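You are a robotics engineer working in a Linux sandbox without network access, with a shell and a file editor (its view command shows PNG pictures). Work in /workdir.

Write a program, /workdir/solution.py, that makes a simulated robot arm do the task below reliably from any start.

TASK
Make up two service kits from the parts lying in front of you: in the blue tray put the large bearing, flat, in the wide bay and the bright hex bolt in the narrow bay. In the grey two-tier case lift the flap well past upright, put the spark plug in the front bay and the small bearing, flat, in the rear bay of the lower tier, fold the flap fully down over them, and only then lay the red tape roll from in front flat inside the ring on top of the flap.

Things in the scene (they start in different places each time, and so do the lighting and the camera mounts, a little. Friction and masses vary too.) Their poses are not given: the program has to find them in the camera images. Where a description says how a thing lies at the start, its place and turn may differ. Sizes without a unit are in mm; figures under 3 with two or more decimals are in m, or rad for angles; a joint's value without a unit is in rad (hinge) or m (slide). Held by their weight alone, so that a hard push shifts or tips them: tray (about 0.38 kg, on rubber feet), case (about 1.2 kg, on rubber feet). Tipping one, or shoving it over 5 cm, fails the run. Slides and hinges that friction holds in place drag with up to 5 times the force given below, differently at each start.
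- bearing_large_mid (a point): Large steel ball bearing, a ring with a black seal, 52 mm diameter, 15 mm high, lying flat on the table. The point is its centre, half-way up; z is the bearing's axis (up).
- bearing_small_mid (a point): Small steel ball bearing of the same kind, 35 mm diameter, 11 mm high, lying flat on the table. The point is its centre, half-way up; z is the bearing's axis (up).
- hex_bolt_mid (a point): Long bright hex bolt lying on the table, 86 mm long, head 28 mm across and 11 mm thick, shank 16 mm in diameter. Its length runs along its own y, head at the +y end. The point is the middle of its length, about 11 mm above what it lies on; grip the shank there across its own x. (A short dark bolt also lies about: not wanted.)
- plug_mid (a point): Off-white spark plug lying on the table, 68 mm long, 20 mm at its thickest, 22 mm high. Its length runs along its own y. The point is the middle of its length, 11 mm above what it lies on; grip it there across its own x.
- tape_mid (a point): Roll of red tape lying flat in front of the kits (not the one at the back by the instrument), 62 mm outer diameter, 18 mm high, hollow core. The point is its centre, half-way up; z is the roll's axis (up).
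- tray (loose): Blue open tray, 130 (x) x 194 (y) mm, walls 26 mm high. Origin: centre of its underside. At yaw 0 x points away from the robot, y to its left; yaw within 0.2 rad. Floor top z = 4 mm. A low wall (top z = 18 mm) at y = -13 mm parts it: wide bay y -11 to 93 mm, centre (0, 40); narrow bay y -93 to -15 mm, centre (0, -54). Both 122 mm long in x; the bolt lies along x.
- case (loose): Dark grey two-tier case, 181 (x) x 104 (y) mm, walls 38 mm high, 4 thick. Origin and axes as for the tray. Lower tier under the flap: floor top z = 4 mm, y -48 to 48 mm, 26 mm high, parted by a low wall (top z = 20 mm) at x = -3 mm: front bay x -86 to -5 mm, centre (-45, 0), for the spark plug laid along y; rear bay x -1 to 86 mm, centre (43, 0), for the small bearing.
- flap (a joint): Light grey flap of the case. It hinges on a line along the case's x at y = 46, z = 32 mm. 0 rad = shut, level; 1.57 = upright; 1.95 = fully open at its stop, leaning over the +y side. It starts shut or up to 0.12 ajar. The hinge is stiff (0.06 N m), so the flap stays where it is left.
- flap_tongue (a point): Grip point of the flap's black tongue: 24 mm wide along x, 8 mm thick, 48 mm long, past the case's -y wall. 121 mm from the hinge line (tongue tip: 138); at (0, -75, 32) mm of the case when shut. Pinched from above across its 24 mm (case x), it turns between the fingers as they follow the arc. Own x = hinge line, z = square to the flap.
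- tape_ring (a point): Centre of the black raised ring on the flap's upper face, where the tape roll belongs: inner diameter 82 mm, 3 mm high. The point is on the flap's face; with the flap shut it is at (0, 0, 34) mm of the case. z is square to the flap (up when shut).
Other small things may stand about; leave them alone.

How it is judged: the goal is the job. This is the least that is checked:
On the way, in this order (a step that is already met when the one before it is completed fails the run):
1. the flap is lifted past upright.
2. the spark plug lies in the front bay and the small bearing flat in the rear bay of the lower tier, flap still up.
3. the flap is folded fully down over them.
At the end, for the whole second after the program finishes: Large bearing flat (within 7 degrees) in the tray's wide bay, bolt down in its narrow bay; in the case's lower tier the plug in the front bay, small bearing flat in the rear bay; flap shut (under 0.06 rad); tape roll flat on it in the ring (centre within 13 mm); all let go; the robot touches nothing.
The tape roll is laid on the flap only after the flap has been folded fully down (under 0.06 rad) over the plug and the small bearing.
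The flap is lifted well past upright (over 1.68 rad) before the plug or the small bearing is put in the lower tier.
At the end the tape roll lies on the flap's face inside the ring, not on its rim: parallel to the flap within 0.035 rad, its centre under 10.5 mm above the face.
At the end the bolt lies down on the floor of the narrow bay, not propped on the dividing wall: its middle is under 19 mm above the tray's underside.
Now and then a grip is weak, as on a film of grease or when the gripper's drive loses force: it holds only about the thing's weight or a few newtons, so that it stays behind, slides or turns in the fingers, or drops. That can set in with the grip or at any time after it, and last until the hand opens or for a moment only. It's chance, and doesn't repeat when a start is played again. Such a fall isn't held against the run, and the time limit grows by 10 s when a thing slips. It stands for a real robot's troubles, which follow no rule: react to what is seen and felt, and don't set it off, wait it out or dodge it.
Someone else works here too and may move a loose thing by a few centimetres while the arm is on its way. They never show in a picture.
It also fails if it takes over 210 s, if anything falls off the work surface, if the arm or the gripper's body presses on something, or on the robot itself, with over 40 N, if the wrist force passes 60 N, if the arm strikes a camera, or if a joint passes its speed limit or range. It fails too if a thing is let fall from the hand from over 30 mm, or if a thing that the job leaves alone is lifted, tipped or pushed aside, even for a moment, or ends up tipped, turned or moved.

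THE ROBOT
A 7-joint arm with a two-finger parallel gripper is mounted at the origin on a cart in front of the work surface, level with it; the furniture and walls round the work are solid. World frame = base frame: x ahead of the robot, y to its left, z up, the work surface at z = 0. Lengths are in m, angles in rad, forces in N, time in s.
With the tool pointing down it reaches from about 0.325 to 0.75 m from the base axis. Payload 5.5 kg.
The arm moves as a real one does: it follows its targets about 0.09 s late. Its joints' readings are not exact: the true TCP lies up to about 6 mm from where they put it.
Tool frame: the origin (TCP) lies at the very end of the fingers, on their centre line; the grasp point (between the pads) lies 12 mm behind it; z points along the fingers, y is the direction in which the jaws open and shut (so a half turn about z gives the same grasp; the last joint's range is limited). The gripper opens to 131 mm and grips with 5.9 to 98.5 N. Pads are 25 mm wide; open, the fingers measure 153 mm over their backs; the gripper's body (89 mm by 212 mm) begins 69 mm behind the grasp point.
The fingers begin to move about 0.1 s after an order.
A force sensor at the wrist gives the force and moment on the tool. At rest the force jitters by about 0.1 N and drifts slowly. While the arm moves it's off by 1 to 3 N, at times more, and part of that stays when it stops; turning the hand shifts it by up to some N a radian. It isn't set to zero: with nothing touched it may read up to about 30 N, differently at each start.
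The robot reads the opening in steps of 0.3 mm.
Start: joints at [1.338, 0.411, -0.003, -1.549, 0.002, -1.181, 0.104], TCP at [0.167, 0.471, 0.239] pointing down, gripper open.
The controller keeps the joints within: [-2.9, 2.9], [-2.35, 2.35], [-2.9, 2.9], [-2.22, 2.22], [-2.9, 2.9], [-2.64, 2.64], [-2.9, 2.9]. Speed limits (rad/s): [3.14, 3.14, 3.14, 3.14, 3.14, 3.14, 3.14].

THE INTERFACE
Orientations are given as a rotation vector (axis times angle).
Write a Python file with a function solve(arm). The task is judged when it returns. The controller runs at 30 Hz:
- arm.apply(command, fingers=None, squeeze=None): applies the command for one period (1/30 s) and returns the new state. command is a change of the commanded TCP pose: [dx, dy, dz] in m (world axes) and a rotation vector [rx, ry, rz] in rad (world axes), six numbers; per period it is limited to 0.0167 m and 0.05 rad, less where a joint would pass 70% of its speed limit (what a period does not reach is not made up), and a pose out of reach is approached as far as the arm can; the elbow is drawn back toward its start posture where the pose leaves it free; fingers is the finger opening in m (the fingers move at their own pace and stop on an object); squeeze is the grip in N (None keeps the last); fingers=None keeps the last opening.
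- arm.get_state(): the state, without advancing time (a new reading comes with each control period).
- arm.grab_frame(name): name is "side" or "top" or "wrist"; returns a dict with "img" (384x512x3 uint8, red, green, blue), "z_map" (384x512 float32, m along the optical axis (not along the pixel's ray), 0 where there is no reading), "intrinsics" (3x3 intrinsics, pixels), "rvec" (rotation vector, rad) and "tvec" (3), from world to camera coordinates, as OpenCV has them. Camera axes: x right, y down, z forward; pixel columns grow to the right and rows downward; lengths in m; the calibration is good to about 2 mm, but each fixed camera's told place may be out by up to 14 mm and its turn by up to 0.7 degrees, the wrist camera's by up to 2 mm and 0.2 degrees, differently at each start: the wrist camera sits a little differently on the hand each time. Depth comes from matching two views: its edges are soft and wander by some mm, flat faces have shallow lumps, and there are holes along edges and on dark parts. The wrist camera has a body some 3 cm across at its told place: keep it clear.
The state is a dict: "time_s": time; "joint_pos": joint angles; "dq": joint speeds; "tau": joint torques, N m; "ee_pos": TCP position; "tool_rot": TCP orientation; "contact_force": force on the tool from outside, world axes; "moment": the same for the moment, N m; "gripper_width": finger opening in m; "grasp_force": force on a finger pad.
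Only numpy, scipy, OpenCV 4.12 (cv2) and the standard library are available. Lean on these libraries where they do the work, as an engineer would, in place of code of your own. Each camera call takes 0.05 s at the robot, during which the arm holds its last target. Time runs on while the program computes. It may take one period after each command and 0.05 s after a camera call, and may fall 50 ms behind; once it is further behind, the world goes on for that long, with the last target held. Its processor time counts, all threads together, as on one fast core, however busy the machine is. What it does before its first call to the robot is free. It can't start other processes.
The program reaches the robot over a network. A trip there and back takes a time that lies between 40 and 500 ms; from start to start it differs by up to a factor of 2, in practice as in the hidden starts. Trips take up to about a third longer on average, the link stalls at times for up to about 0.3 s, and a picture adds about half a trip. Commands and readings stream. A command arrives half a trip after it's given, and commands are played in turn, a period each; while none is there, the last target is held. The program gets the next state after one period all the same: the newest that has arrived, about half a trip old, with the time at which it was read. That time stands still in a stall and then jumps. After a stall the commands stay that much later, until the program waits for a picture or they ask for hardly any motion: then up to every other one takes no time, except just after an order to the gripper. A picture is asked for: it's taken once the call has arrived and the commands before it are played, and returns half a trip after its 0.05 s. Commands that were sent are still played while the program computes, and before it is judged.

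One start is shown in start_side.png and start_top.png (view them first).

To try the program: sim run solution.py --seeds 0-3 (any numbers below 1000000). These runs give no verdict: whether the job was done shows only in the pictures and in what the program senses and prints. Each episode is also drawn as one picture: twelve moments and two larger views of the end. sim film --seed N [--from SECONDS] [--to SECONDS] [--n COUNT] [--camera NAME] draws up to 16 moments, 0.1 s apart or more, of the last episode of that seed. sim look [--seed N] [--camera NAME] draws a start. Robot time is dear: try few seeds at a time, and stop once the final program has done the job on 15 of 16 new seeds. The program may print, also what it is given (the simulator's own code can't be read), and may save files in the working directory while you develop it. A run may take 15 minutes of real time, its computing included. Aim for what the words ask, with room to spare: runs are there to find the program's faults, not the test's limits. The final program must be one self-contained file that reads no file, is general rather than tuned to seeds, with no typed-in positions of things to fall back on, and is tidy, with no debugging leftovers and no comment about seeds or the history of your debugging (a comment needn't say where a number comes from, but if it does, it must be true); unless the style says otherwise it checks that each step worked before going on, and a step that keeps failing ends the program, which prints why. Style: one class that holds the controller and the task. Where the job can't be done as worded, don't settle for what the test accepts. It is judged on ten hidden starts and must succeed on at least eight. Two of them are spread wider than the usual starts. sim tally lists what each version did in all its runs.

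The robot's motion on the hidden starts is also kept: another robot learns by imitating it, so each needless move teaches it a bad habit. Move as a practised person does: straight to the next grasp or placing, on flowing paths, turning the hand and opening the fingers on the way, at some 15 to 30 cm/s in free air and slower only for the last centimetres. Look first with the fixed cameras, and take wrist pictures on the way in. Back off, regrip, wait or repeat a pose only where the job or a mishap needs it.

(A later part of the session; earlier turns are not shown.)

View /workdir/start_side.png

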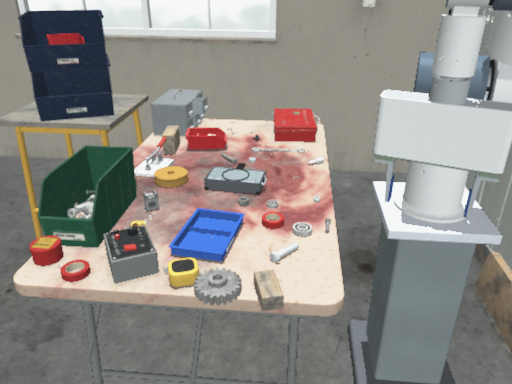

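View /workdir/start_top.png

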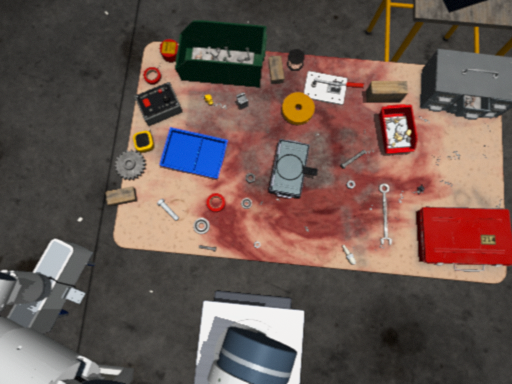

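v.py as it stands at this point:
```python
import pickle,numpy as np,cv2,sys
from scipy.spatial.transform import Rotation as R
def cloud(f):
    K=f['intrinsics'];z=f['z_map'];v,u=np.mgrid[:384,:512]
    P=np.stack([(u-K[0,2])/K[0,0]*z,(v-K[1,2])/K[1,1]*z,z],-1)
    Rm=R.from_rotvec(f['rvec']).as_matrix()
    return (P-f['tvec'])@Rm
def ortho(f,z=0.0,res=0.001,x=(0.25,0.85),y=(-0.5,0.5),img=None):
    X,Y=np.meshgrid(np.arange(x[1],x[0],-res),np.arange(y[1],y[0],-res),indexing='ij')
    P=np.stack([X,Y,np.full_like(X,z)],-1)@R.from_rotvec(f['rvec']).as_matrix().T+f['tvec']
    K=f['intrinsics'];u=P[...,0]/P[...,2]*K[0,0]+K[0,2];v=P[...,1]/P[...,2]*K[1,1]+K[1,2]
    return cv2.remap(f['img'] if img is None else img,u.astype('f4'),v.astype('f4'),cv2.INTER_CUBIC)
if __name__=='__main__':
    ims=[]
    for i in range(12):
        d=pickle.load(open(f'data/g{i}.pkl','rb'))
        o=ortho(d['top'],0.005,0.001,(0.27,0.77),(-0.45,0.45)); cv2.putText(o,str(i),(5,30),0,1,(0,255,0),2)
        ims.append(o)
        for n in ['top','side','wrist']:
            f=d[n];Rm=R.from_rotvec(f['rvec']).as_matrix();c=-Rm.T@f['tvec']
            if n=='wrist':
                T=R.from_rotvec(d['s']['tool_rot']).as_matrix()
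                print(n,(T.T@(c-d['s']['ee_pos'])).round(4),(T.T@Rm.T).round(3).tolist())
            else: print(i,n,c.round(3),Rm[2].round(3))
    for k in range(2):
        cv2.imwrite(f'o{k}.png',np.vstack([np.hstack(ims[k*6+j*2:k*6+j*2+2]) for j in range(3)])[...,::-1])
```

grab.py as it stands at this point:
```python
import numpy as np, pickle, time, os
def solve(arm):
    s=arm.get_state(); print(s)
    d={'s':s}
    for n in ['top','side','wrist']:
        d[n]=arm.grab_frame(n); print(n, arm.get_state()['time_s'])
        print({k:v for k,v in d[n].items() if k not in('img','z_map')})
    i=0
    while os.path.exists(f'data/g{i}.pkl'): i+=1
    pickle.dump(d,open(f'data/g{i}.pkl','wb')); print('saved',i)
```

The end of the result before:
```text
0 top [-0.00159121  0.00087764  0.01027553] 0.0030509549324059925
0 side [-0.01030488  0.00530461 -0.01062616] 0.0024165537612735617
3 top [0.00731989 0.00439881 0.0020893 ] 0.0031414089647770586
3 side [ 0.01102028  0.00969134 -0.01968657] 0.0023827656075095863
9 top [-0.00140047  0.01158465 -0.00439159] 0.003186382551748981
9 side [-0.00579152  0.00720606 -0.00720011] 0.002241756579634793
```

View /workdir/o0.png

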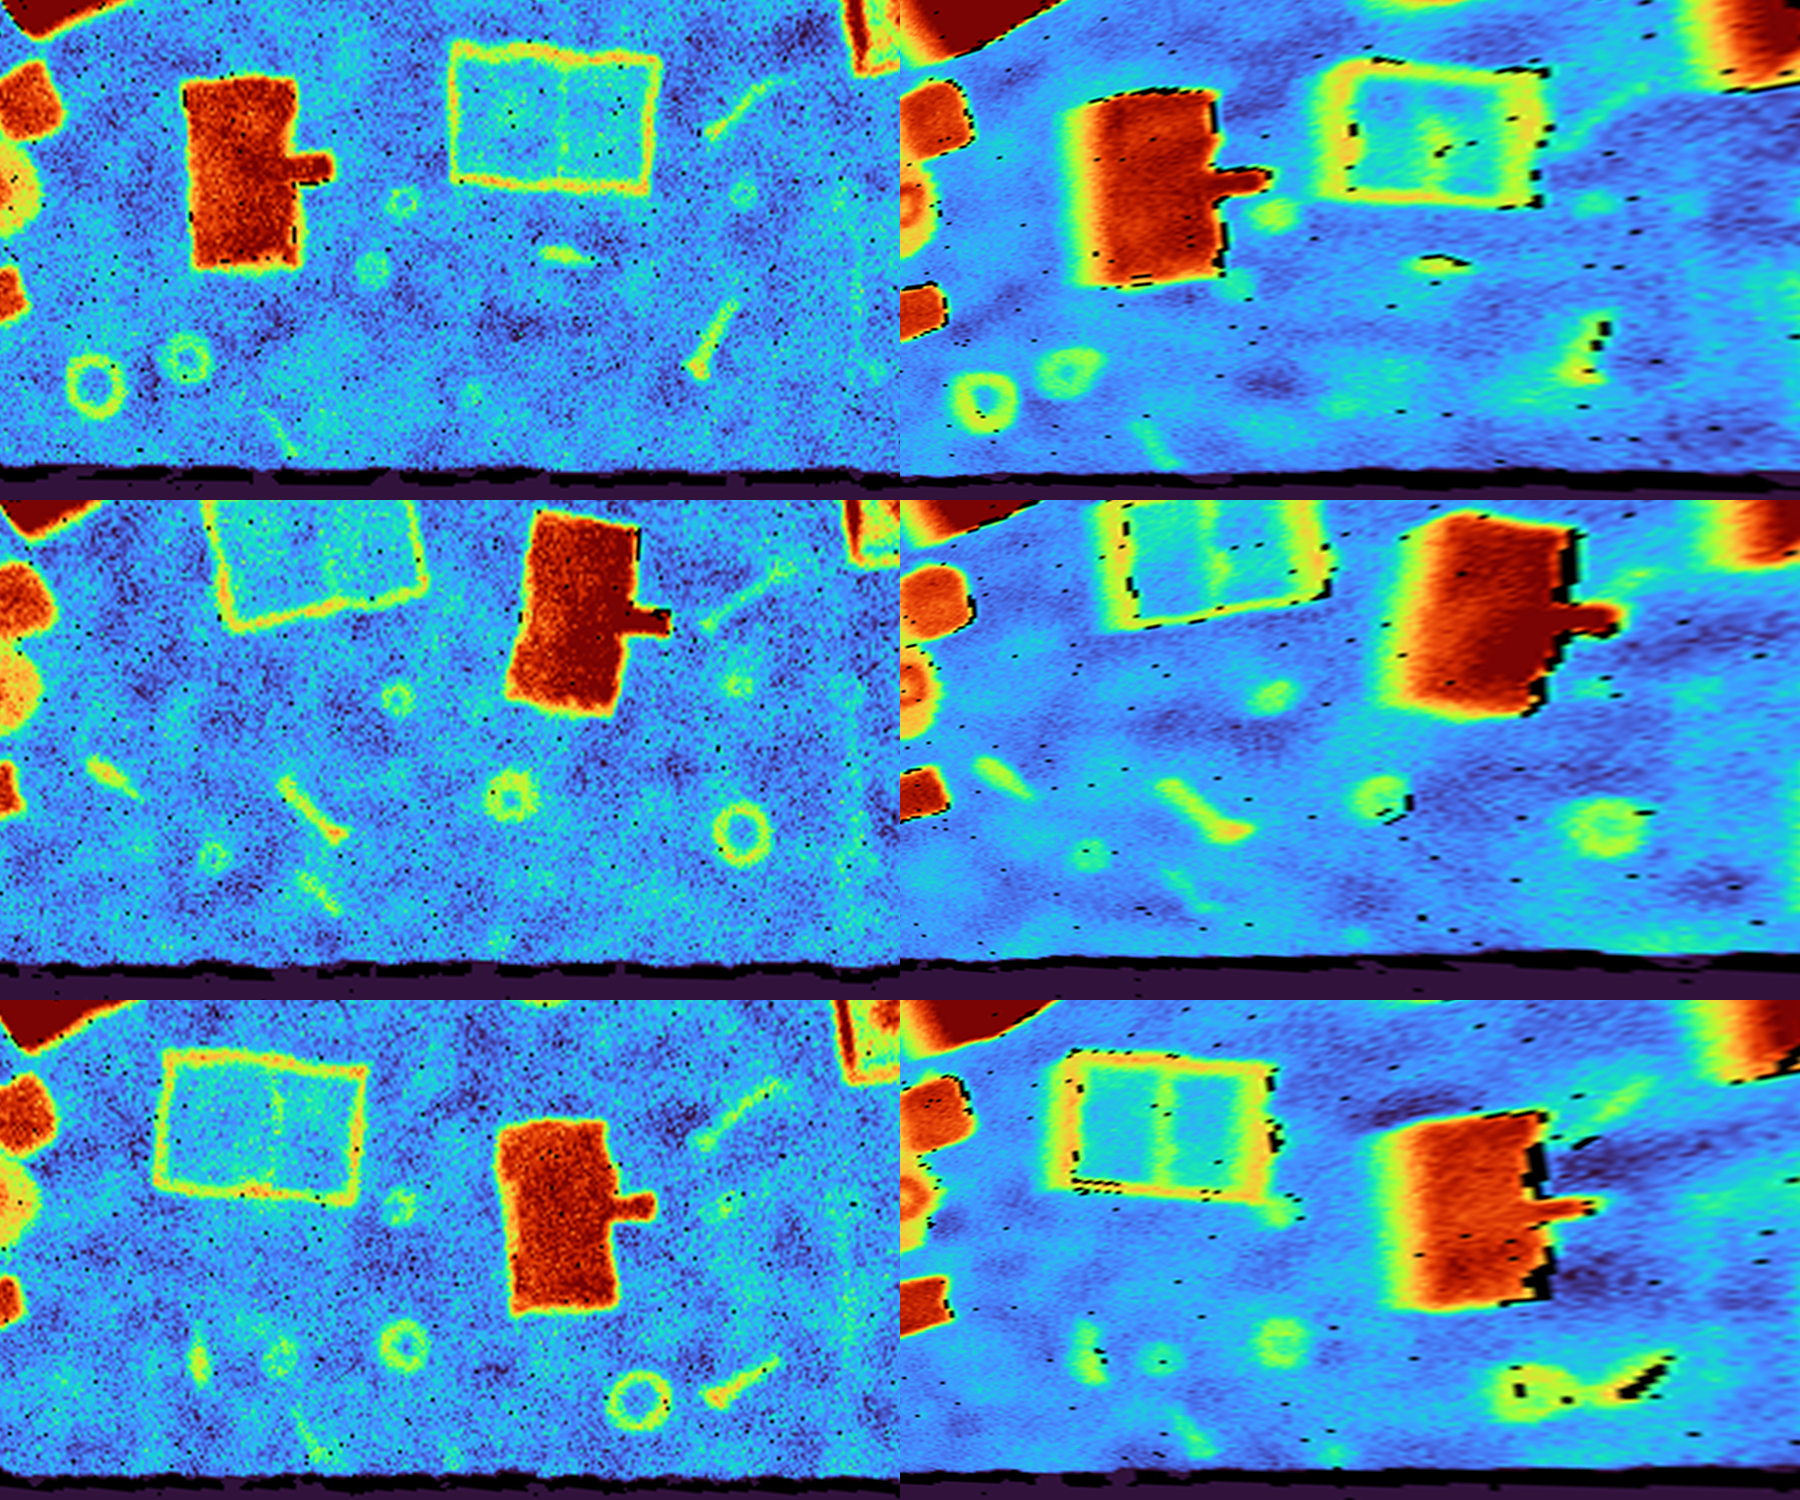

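```bash
cd /workdir; cat > probe.py <<'E'
import numpy as np, pickle, os
from scipy.spatial.transform import Rotation as R
def rot(y): return R.from_euler('z',y)*R.from_euler('x',np.pi)
def solve(arm):
    s=arm.get_state(); log=[]; fr=[arm.grab_frame('top')]
    p=s['ee_pos'].copy(); r=R.from_rotvec(s['tool_rot'])
    def go(q,y,T,w=None):
        nonlocal p,r
        n=int(T*30); p0=p.copy(); rv=(rot(y)*r.inv()).as_rotvec(); u0=0
        for i in range(1,n+1):
            t=i/n;u=t**3*(10-15*t+6*t*t)
            d=(np.array(q)-p0)*(u-u0); p=p+d; r=R.from_rotvec(rv*(u-u0))*r
            st=arm.apply(np.r_[d,rv*(u-u0)],w); u0=u; log.append((p.copy(),r.as_rotvec(),st))
    def hold(n,w=None):
        for i in range(n): st=arm.apply(np.zeros(6),w); log.append((p.copy(),r.as_rotvec(),st))
        return st
    for q,y,w in [((.39,.31,.09),0,.09),((.59,.21,.13),-1.57,.05),((.5,.08,.08),-1.57,.06),((.41,.26,.08),-.5,.075),((.64,-.1,.11),0,.03),((.51,-.12,.08),-1.57,.045),((.43,-.26,.08),-.5,.045)]:
        go(q,y,2.2,w); f=arm.grab_frame('wrist'); f['cmd']=(p.copy(),r.as_rotvec()); st=hold(15); f['s']=st; fr.append(f)
        print(np.round((st['ee_pos']-p)*1000,2),np.round((R.from_rotvec(st['tool_rot'])*r.inv()).as_rotvec(),4),st['joint_pos'].round(2),st['contact_force'].round(1),st['gripper_width'],st['time_s'])
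    fr.append(arm.grab_frame('top'))
    pickle.dump((fr,log),open('data/p0.pkl','wb'))
E
sim run probe.py --seeds 0; cat > v3.py <<'E'
from v import *
fr,log=pickle.load(open('data/p0.pkl','rb'))
a=[]
for f in fr[1:]:
    P=cloud(f);h=P[...,2]
    im=cv2.applyColorMap(np.clip((h+.01)/.05*255,0,255).astype('u1'),cv2.COLORMAP_TURBO);im[f['z_map']==0]=0
    a.append(np.hstack([f['img'][...,::-1],im]))
    if 's' in f:
        ok=(f['z_map']>0)&(abs(h)<.012);p=P[ok];m=np.ones(len(p),bool);p[:,:2]-=f['cmd'][0][:2]
        for k in range(6):
            A=np.c_[p[:,:2],np.ones(len(p))];c=np.linalg.lstsq(A[m],p[m,2],rcond=None)[0];r=p[:,2]-A@c;m=abs(r)<2.5*r[m].std()
        Rm=R.from_rotvec(f['rvec']).as_matrix();cc=-Rm.T@f['tvec'];T=R.from_rotvec(f['s']['tool_rot']).as_matrix()
        print(c.round(4),r[m].std().round(5),(T.T@(cc-f['s']['ee_pos'])).round(4))
cv2.imwrite('o0.png',np.vstack([np.hstack(a[j*2:j*2+2]) for j in range(4)]))
for p,r,s in log[60:165:3]: print(round(s['time_s'],3),p.round(4),s['ee_pos'].round(4),s['contact_force'].round(1),round(s['gripper_width'],4))
E
python3 v3.py
```

View /workdir/o0.png

```text
seed 0: ran (23.29 s)
  peaks (forces smoothed over 0.04 s; joint_speed as a share of its limit): {'wrist_N': 1.25, 'joint_speed': 0.34}
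  printed:
    [1.28 0.24 3.04] [-0.0018 -0.0066 -0.001 ] [ 0.91  0.66 -0.2  -1.66  0.16 -0.83  0.65] [  4.6   5.  -10.2] 0.089972 3.3083
    [0.88 0.4  3.67] [-0.0075  0.0021 -0.0006] [ 0.51  0.85 -0.17 -1.14  0.13 -1.17  1.92] [  3.2   3.8 -10. ] 0.05013499999999999 6.3333
    [1.28 0.38 3.63] [-0.007   0.0009 -0.0007] [ 0.34  0.66 -0.11 -1.67  0.08 -0.82  1.77] [  3.4   3.8 -10. ] 0.05989099999999999 9.3667
    [1.36 0.46 3.64] [-0.0041 -0.006  -0.0005] [ 0.62  0.56  0.08 -1.83 -0.07 -0.76  1.24] [  4.1   4.8 -10.2] 0.075067 12.4
    [ 1.62 -0.54  3.59] [-0.0017 -0.0074 -0.0001] [-0.2   0.78  0.23 -1.26 -0.18 -1.11  0.05] [  4.4   5.2 -10. ] 0.030080999999999997 15.45
    [1.29 0.32 3.69] [-0.0071  0.0008 -0.0012] [-0.01  0.71 -0.17 -1.58  0.14 -0.86  1.33] [  3.3   3.9 -10. ] 0.044986 18.5083
    [1.87 0.25 3.78] [-0.005  -0.0074 -0.0003] [-0.48  0.59  0.07 -1.77 -0.06 -0.78  0.11] [  4.2   4.8 -10.2] 0.044986 21.5917
seed 0 drawn, picture: /workdir/pics/film_13_0.png
1 run
[0.007  0.0119 0.0022] 0.00067 [ 0.0788 -0.0105 -0.1829]
[0.0134 0.0058 0.0026] 0.0007 [ 0.079  -0.0109 -0.1812]
[0.0143 0.0038 0.0022] 0.00066 [ 0.0804 -0.0103 -0.1824]
[0.0087 0.0118 0.0022] 0.00067 [ 0.0767 -0.0122 -0.1825]
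[0.0008 0.0045 0.0043] 0.00199 [ 0.0777 -0.0119 -0.1811]
[0.0258 0.0108 0.0034] 0.00138 [ 0.0778 -0.011  -0.1815]
[0.0122 0.0002 0.0023] 0.00067 [ 0.0783 -0.0114 -0.1823]
2.25 [0.3891 0.3106 0.0906] [0.3756 0.3194 0.1028] [ 5.1  5.1 -9.5] 0.09
2.358 [0.3899 0.31   0.09  ] [0.3839 0.3141 0.0982] [  4.1   5.4 -10.7] 0.09
2.842 [0.39 0.31 0.09] [0.392  0.3116 0.0933] [  4.3   5.2 -10.2] 0.09
2.908 [0.39 0.31 0.09] [0.3921 0.3114 0.0933] [  4.6   5.2 -10.2] 0.09
3.042 [0.39 0.31 0.09] [0.3914 0.3105 0.0928] [ 4.2  5.2 -9.9] 0.09
3.117 [0.39 0.31 0.09] [0.391  0.3103 0.0921] [  4.6   5.3 -10.8] 0.09
3.233 [0.39 0.31 0.09] [0.3911 0.3103 0.0926] [  4.5   5.1 -10.4] 0.09
3.325 [0.39 0.31 0.09] [0.3913 0.3103 0.0931] [  4.6   5.  -10.1] 0.09
3.433 [0.3904 0.3098 0.0901] [0.3913 0.3104 0.0934] [  4.3   5.2 -10.1] 0.09
3.533 [0.392  0.309  0.0904] [0.3913 0.3104 0.0935] [  4.3   5.3 -10.2] 0.09
3.608 [0.3955 0.3073 0.0911] [0.3913 0.3104 0.0936] [  4.2   5.3 -10.4] 0.09
3.742 [0.4011 0.3044 0.0922] [0.3919 0.3103 0.0937] [  4.    5.1 -10.3] 0.0683
3.833 [0.4091 0.3004 0.0938] [0.3932 0.309  0.0936] [  4.5   5.3 -10. ] 0.0531
3.942 [0.4195 0.2953 0.0959] [0.3964 0.3063 0.0948] [  3.3   5.3 -11.4] 0.0504
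4.033 [0.432  0.289  0.0984] [0.4029 0.3064 0.098 ] [ 3.6  5.7 -9.1] 0.0501
4.142 [0.4463 0.2819 0.1013] [0.4116 0.3034 0.0999] [  3.9   3.8 -10.9] 0.0501
4.217 [0.462  0.274  0.1044] [0.4195 0.2991 0.1014] [ 4.1  3.8 -9.4] 0.0501
4.342 [0.4787 0.2657 0.1077] [0.4353 0.2911 0.1045] [  3.5   4.4 -11. ] 0.0501
4.442 [0.4957 0.2572 0.1111] [0.4499 0.2837 0.1073] [  3.9   4.7 -10.2] 0.0501
4.542 [0.5125 0.2487 0.1145] [0.4658 0.2756 0.1104] [  5.1   5.9 -11. ] 0.0501
4.625 [0.5286 0.2407 0.1177] [0.4798 0.2685 0.113 ] [  5.3   3.6 -10.2] 0.0501
4.733 [0.5434 0.2333 0.1207] [0.4982 0.2591 0.1166] [ 4.9  3.5 -8.9] 0.0501
4.842 [0.5566 0.2267 0.1233] [0.5164 0.2498 0.12  ] [  3.8   3.5 -10.3] 0.0501
4.933 [0.5677 0.2212 0.1255] [0.531  0.2423 0.1228] [ 5.1  5.2 -9.5] 0.0501
5.025 [0.5765 0.2168 0.1273] [0.5446 0.2354 0.1253] [  4.6   3.7 -10.7] 0.0501
5.108 [0.5829 0.2135 0.1286] [0.5557 0.2294 0.1275] [  2.5   3.9 -11.5] 0.0501
5.242 [0.5871 0.2115 0.1294] [0.5709 0.2197 0.1311] [ 4.4  1.9 -9.4] 0.0501
5.333 [0.5892 0.2104 0.1298] [0.5788 0.2155 0.1327] [  3.9   3.4 -10.6] 0.0501
5.442 [0.5899 0.21   0.13  ] [0.5852 0.2125 0.1338] [ 3.3  3.8 -9.8] 0.0501
5.858 [0.59 0.21 0.13] [0.5914 0.211  0.1318] [  3.2   4.  -10.4] 0.0501
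5.975 [0.59 0.21 0.13] [0.5915 0.2109 0.132 ] [  3.3   3.8 -10.3] 0.0501
6.058 [0.59 0.21 0.13] [0.5917 0.2109 0.1327] [  3.8   4.2 -10. ] 0.0501
6.175 [0.59 0.21 0.13] [0.5908 0.2101 0.1333] [ 3.   3.7 -9.9] 0.0501
6.267 [0.59 0.21 0.13] [0.5905 0.2103 0.1335] [  2.9   3.7 -10.2] 0.0501
6.367 [0.59 0.21 0.13] [0.591  0.2103 0.1337] [  3.3   3.8 -10.2] 0.0501
```

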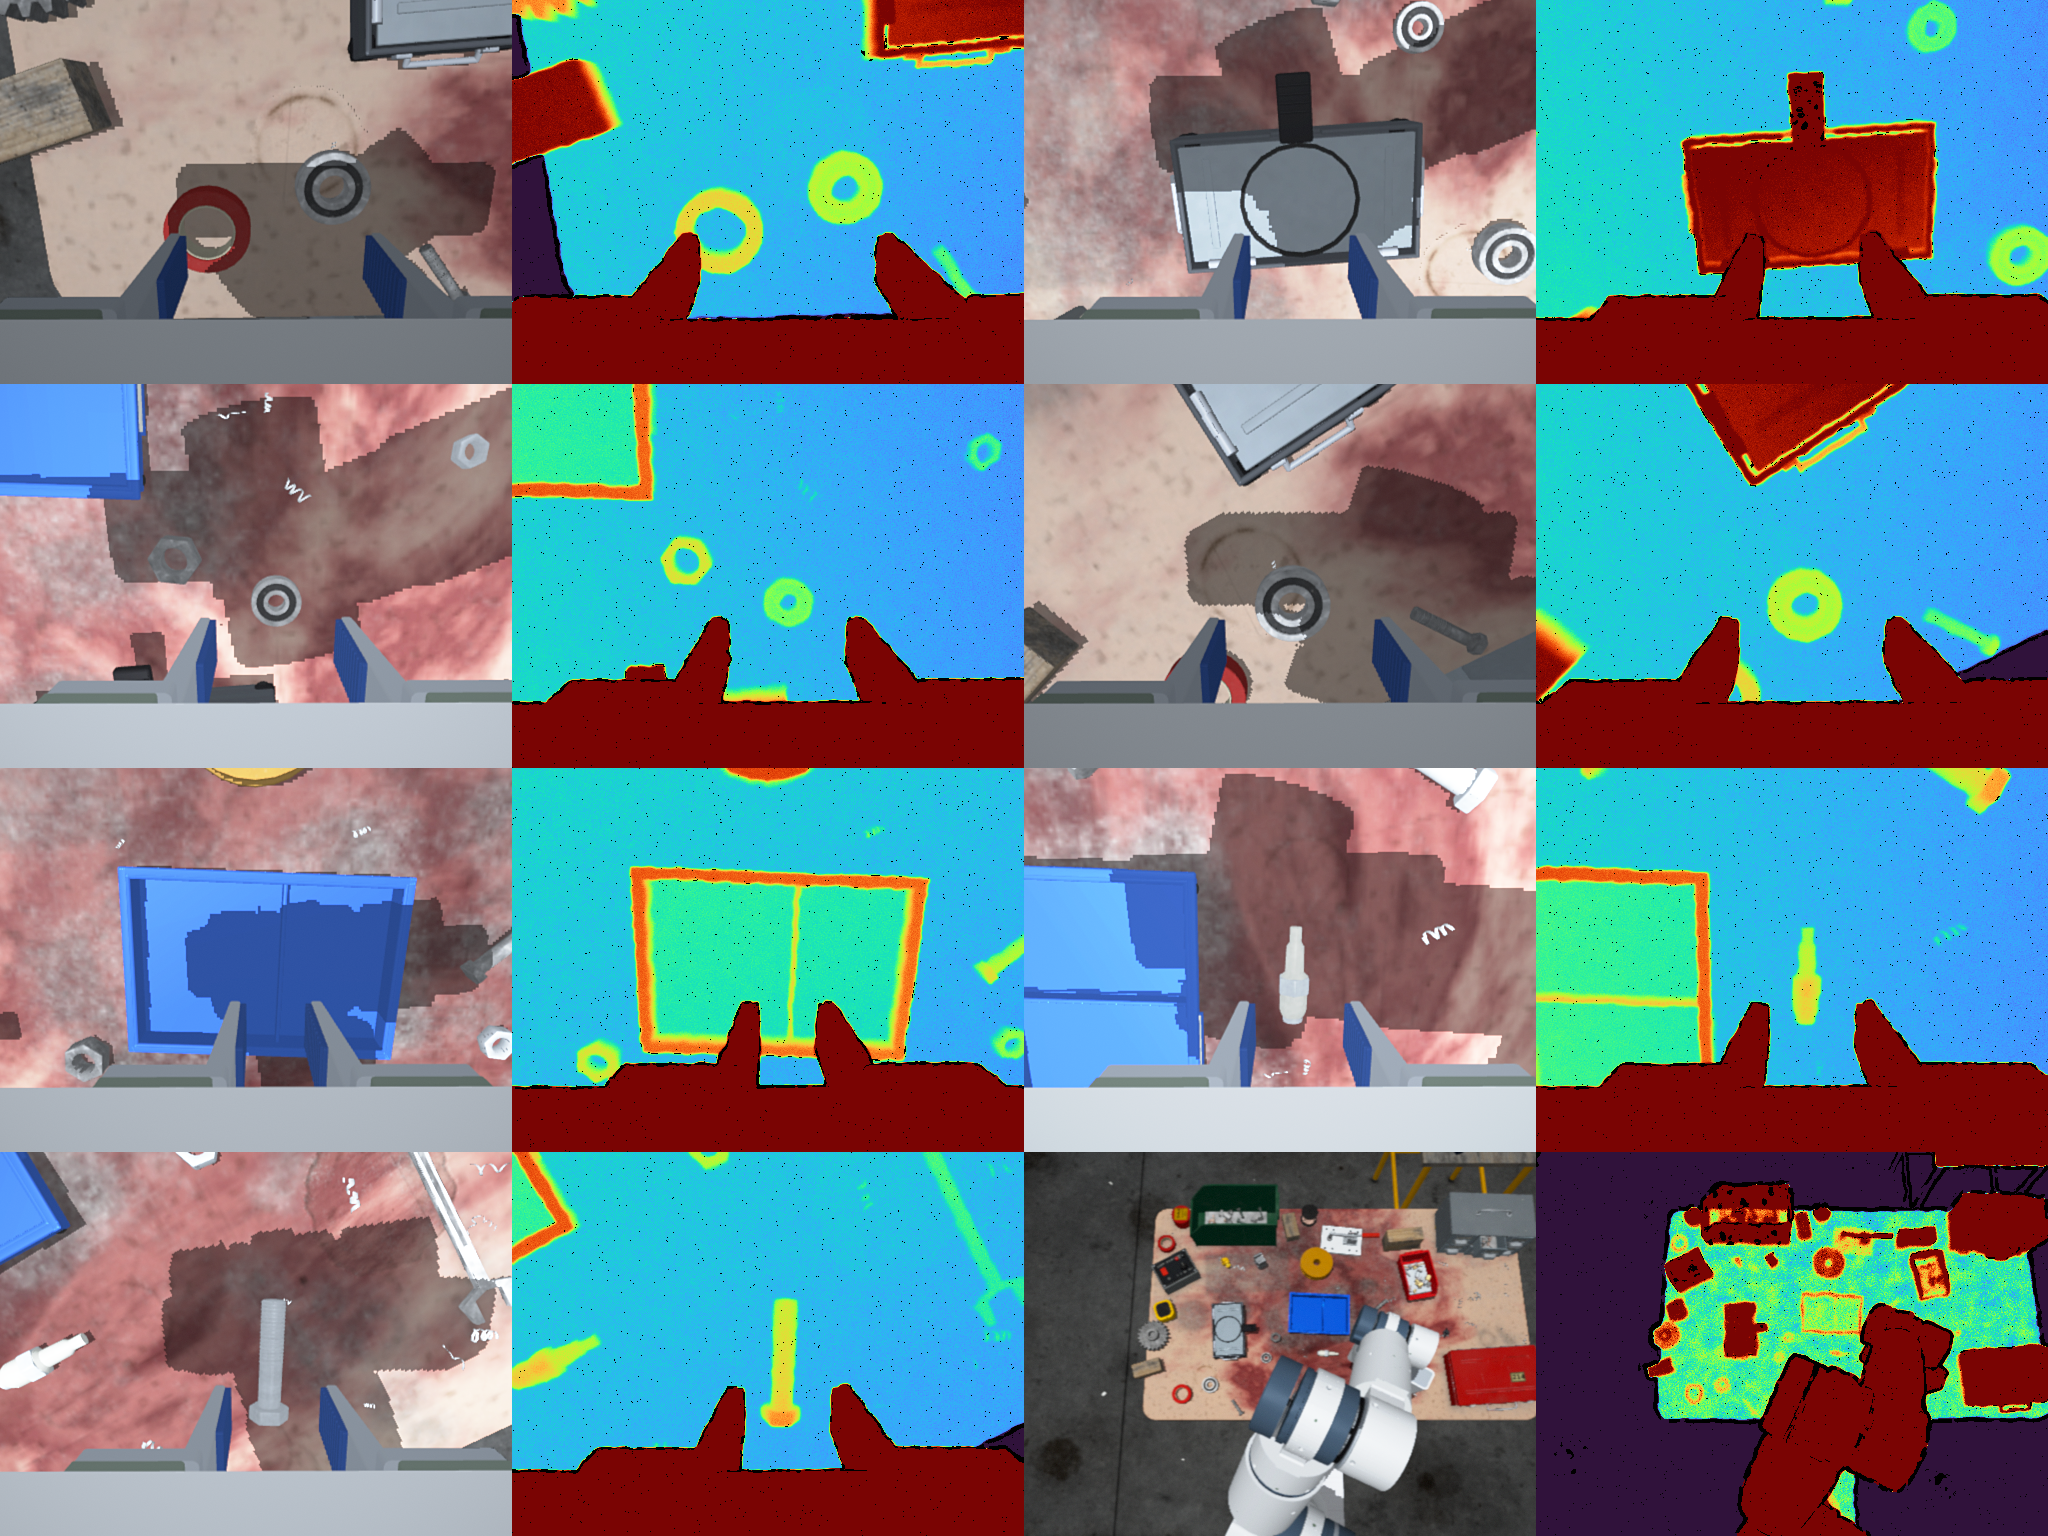

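```bash
cd /workdir; cat > v4.py <<'E'
from v import *
fr,log=pickle.load(open('data/p0.pkl','rb'))
def hm(f,res=.001,half=.13):
    P=cloud(f);h=P[...,2];c0=f['cmd'][0][:2]
    ok=(f['z_map']>0)&(abs(h)<.012);p=P[ok];m=np.ones(len(p),bool)
    A=np.c_[p[:,:2],np.ones(len(p))]
    for k in range(10):
        c=np.linalg.lstsq(A[m],p[m,2],rcond=None)[0];r=p[:,2]-A@c;m=abs(r)<2*r[m].std()
    p=P[(f['z_map']>0)&(h<.06)];p[:,2]-=p[:,:2]@c[:2]+c[2]
    T=R.from_rotvec(f['cmd'][1]).as_matrix()[:2,:2]
    q=(p[:,:2]-c0)@T;n=int(2*half/res)
    ij=np.floor(np.c_[half-q[:,0],half+q[:,1]]/res).astype(int);k=((ij>=0)&(ij<n)).all(1)
    H=np.full((n,n),-1.);np.maximum.at(H,tuple(ij[k].T),p[k,2]);return H
a=[];np.set_printoptions(linewidth=250)
for i in [1,2,3,5,6,7]:
    H=hm(fr[i]);im=cv2.applyColorMap(np.clip((H+.002)/.046*255,0,255).astype('u1'),cv2.COLORMAP_TURBO);im[H==-1]=0
    a.append(cv2.resize(im,None,fx=2.5,fy=2.5,interpolation=0))
    Hm=np.round(H*1000).astype(int).clip(-1,99)
    if i==2: print(Hm[30:200,131]);print(Hm[130,20:240])
    if i==3: print(Hm[122:134:3,105:155]);print(Hm[75:125:6,35:85])
    if i==5: print(Hm[100,20:240])
    if i in(6,7):
        s=Hm[70:190,110:150];print(s.max(1));print((s>5).sum(1))
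cv2.imwrite('o0.png',np.vstack([np.hstack(a[j*3:j*3+3]) for j in range(2)]))
f=fr[4];P=cloud(f);T=R.from_rotvec(f['s']['tool_rot']).as_matrix();Q=(P-f['s']['ee_pos'])@T;Q=Q[(f['z_map']>0)&(P[...,2]>.06)]
for z in np.arange(0.005,-.13,-.008):
    q=Q[(abs(Q[:,2]-z)<.002)&(Q[:,1]>0)]
    if len(q)>5: print(round(z,3),np.percentile(q[:,0],[2,98]).round(4),np.percentile(q[:,1],[2,98]).round(4))
E
python3 v4.py; sim run grab.py --seeds 12-35 | grep -E "saved" | tr -d '\n'
```

View /workdir/o0.png

```text
[-1  1  0 -1 -1  2 13 -1 29 40 42 41 43 43 43 -1 42 45 44 44 44 42 43 43 42 44 43 43 44 42 43 42 41 43 43 43 42 43 41 43 42 41 41 40 42 41 41 41 40 41 40 41 41 41 41 40 41 41 41 39 40 40 38 38 39 38 39 39 39 38 38 39 38 38 38 37 37 37 38 37 38 36 38
 36 36 37 36 37 37 38 38 -1 37 36 38 38 37 38 37 37 37 37 37 37 36 37 36 36 36 36 36 36 37 36 36 37 36 37 37 -1 36 35 36 36 34 35 35 35 36 34 36 36 35 34 35 35 35 35 35 36 -1 35 37 37 36 -1 -1 32 37 38 37 -1 34 -1 -1 30 28 -1 -1 -1 -1 18 -1 -1 -1 -1
 -1  8 -1 -1]
[-1  0  0  0  1 -1  5 -1 -1 -1 -1 15 -1 19 -1 22 25 -1 29 -1 36 -1 38 39 37 35 34 35 36 37 38 36 37 38 37 37 37 37 38 37 37 37 38 37 37 39 37 38 39 37 37 38 37 37 37 37 35 37 37 37 38 37 35 37 38 37 39 38 40 39 40 37 37 38 36 37 37 37 37 37 37 37 37
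 37 36 37 37 37 37 36 37 -1 39 37 36 38 38 37 37 37 36 37 37 36 37 36 37 37 37 37 37 37 36 37 37 37 37 37 37 37 37 37 37 36 37 36 37 36 37 36 37 36 36 37 37 38 37 37 37 36 36 37 36 36 36 37 37 36 37 36 37 37 38 39 39 -1 37 37 37 -1 36 37 37 37 36 36
 36 37 36 37 36 36 37 36 38 -1 37 38 37 36 -1 34 37 37 37 36 36 37 36 36 37 36 37 35 37 35 33 37 39 38 38 -1 -1 33 -1 -1 27 -1 -1 21 -1 -1 -1 13 -1 -1 -1  4 -1  0]
[[ 1  0  0  0  0  1  0  0  1 -1  0  0  0  2 10 10 11 11 10 10 10 10 10 10 10 11 -1 10 10 11 12 11 11 12 11  8  4  0  0  0  0  0  1  1  1  1  1  0  0 -1]
 [ 0 -1  1  1  1  0  0  2 -1  1  1 12 11 11 11 10 11 10 10 10  9  9 -1 10 10 10 10 11 10  9 10 10 11 11 11 11 12 10  8  3  2 -1  0 -1  1  0  1  1  1  1]
 [ 1  0  1  0  1  1 -1  1  2  9 11 12 12 11 11 11 11 10 11 11 11 11 10 10 10  9 10 10 10 10 11 10 10 10 10 10 11 11 12 11 10  5  2  1  0  1  1  0  0  2]
 [ 0  0  1  1  0  1  1  2  7 12 11 10 10 10 11 10 10 12 11 12 11 10 -1 -1  5 -1 -1 -1  6 -1  8 11 11 10 11 10 10 11 11 12 11 10  9  2  0  0 -1  0  0  0]]
[[ 0  1  0  0  1  0  0  0  0  0  0  1  0  0  0  0  0  0 -1  1  0  0 -1  0  0  0  0  1  0  2  1  1  1  0  1  0  0  0  0  1  1  0  0  0  1  0  1  0  0  1]
 [ 1  0  1  1  1  1  0  0  1  1  0  0  0  0  0  1  0  0 -1  0  0  0 -1  1  0  0  0 -1  1 -1  0  1  1  0  1  1  0  0  0  1  1  0  0  1  0  1  1  1  1  1]
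 [-1  1 -1  0  0  0  0  1  0  0  0  0  1  0  0  0  0  0  0  0  1  0  1  0  0  1  1  1  0  0  0  2  0  1  0  1  0  1  1  0  1  0  0  1  1  1  1  0  0 -1]
 [ 0  0  0  1  1  1  1  0  1  0  1  0  0  1 -1  5 10 13 -1 17 16 17 17 16 16 16 18 16 16 -1 17 16 18 16 16 17 18 15 15  1  0  2 -1  1  0  0  2  1  1  1]
 [ 0  0  0  0  1  1  0  1  2  4  5  9 13 16 16 17 17 17 15 13  1  1  1  1  1  2  2 -1  3  5 -1  7 -1 12 -1 15 16 18 17 17 15 12  1  1  0  1  0 -1  0  0]
 [ 0  1  0  1  0  1  2 -1  7 11 -1 14 15 16 17 16 16 16 14  2  0 -1  1  1  2  1  0  0  2  1  1  1  1  5 -1 10 15 16 16 16 16 17 17 13  1 -1  0 -1  0 -1]
 [ 1  0 -1  0  0  0  0  2 -1  5  8 -1 12 14 -1 17 16 17 16 17 16 14  1  0  0  0  0 -1  0  1  3  1  4 12 16 16 17 16 15 16 13  6  2  2  0  1  1  0  1  0]
 [ 0  0  1  0  1 -1  0  0 -1  1  4 -1 -1 10 11 12 -1 15 16 16 16 16 15 16 17 17 18 17 15 16 16 17 17 16 15 12  8  3  0  0  1  0  1  0  1 -1  0  0  0  1]
 [ 0  0  0  1  1  0  0  1  0  0  1  1  1  2  3 -1  3 -1  2  4  3  4 -1 -1 -1 -1 -1 -1 -1  4 -1  4  1  1  0  1  0  1  0  0  0  1  0  0  2  0  0  0  2  0]]
[18 -1 -1 24 26 26 26 27 26 27 27 18  6  6  5  5  5  5  6  5  5  5  5  5  5  5  5  4  5  4  5  5  5  5  5  5  5  4  6  5  4  5  5  5  4  4  4  5  6  5  5  5  5  5  4  6  4  6  6  4  4  5  4  3  4  5  6  3  4  4  4  4  4  5  5  4  5  4  5  5  5  5  4
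  5  5  4  5  5  4  5  4  4  4  5  5  5  5  5  7  4  4  5  6  4  5  6  4  4  5  4  3  5  4  4  9 16 19 18 14  8  5  3  4  3  4  4  5  5  4  4  4  4  3  4  5  5  5  4  4  6  4  3  5  5  4  5  4  4  4  4  5  5  5  3  5  5  4  5  4  4  5  4  6  6  5  4
  5  5  5  5  4  4  5  5  4  5  5  5  4  4  4  5  5  5  6  5  4  5  4  5  6  5  5  4  5 23 27 26 26 27 26 27 26 -1 23 -1 -1 -1 15 -1 -1 -1 -1  5 -1  1  1 -1  0  1]
[ 1  2  1  1  1  1  1  2  1  1  1  1  1  1  1  1  1  1  1  0  1  1  1  1  1  1 13 13 13 12 13 12 13 13 13 13 13 15 14 15 15 15 16 15 15 15 15 15 15 15 15 16 15 15 16 15 17 17 18 18 19 20 20 21 20 20 20 20 20 20 20 19 19 18 19 18 19 18 19 19 19 19 19
 18 18 18 18 17 17 17 17 15 14 13 11 10  8  5  4  3  1  0  0  0  0  0  0  0  0  1  0  0  0  0  0  0  0 -1  0  0]
[ 0  0  0  0  0  0  0  0  0  0  0  0  0  0  0  0  0  0  0  0  0  0  0  0  0  0  6  8  8  8  8  8  8  8  8  9  9  9 11 12 13 12 12 13 13 13 13 13 12 12 12 12 11 12 12 10 13 13 14 17 19 19 19 20 20 20 20 20 20 20 19 20 21 16 21 19 19 18 18 17 19 17 18
 18 18 17 14 15 17 13 13 13  9 12  3  7  8  0  0  0  0  0  0  0  0  0  0  0  0  0  0  0  0  0  0  0  0  0  0  0]
[ 2  3  1  1  2  1  2  2  1  2  1  2  1  3  1 14 17 16 17 17 17 17 17 17 17 17 17 18 17 17 18 17 18 18 18 18 17 18 18 18 18 18 19 18 18 18 19 18 19 18 18 18 18 18 18 19 19 20 20 19 20 19 19 19 19 20 20 19 19 19 19 19 19 19 19 20 20 20 20 20 20 20 21
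 21 21 21 21 21 21 21 24 26 26 25 26 26 26 26 26 25 24 22 21 18 18 16 14 12  9  6  7  5  3  2  1  1  1  2  1  1]
[ 0  0  0  0  0  0  0  0  0  0  0  0  0  0  0  9 15 15 17 17 17 16 18 18 18 18 17 18 18 18 17 18 18 18 18 17 17 17 16 16 17 16 17 14 17 16 17 17 17 16 16 16 16 17 17 17 17 17 16 17 16 15 17 16 15 17 15 17 14 16 18 17 15 16 17 15 15 17 16 16 16 14 15
 17 16 15 14 15 16 18 22 25 24 25 28 30 25 27 29 22 15 15  9  9 10 11  5  4  3  1 11  0  0  0  0  0  0  0  0  0]
0.005 [-0.038   0.0056] [0.0314 0.0672]
-0.003 [-0.0355  0.0082] [0.0343 0.0573]
-0.011 [-0.0166  0.0087] [0.0336 0.0431]
-0.019 [-0.0147  0.0089] [0.034  0.0537]
-0.027 [-0.0142  0.0086] [0.0341 0.045 ]
-0.035 [-0.0135  0.0088] [0.0338 0.0479]
-0.043 [-0.0118  0.0087] [0.0338 0.0544]
-0.051 [-0.0076  0.0087] [0.034  0.0451]
-0.059 [-0.0026  0.0089] [0.0347 0.0472]
-0.067 [0.0015 0.0101] [0.0179 0.0512]
-0.075 [0.0063 0.0161] [0.0145 0.0625]
-0.083 [0.0118 0.0204] [0.0248 0.0598]
-0.091 [0.0171 0.0207] [0.0189 0.0559]
-0.099 [0.0212 0.0236] [0.0013 0.0496]
-0.107 [0.0228 0.0244] [0.001  0.0441]
-0.115 [0.0227 0.0244] [0.0008 0.0393]
-0.123 [0.0231 0.0246] [0.0007 0.0351]
    saved 13    saved 15    saved 12    saved 14    saved 17    saved 16    saved 18    saved 19    saved 20    saved 21    saved 22    saved 23    saved 24    saved 25    saved 26    saved 27    saved 28    saved 29    saved 30    saved 31    saved 32    saved 33    saved 34    saved 35
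```

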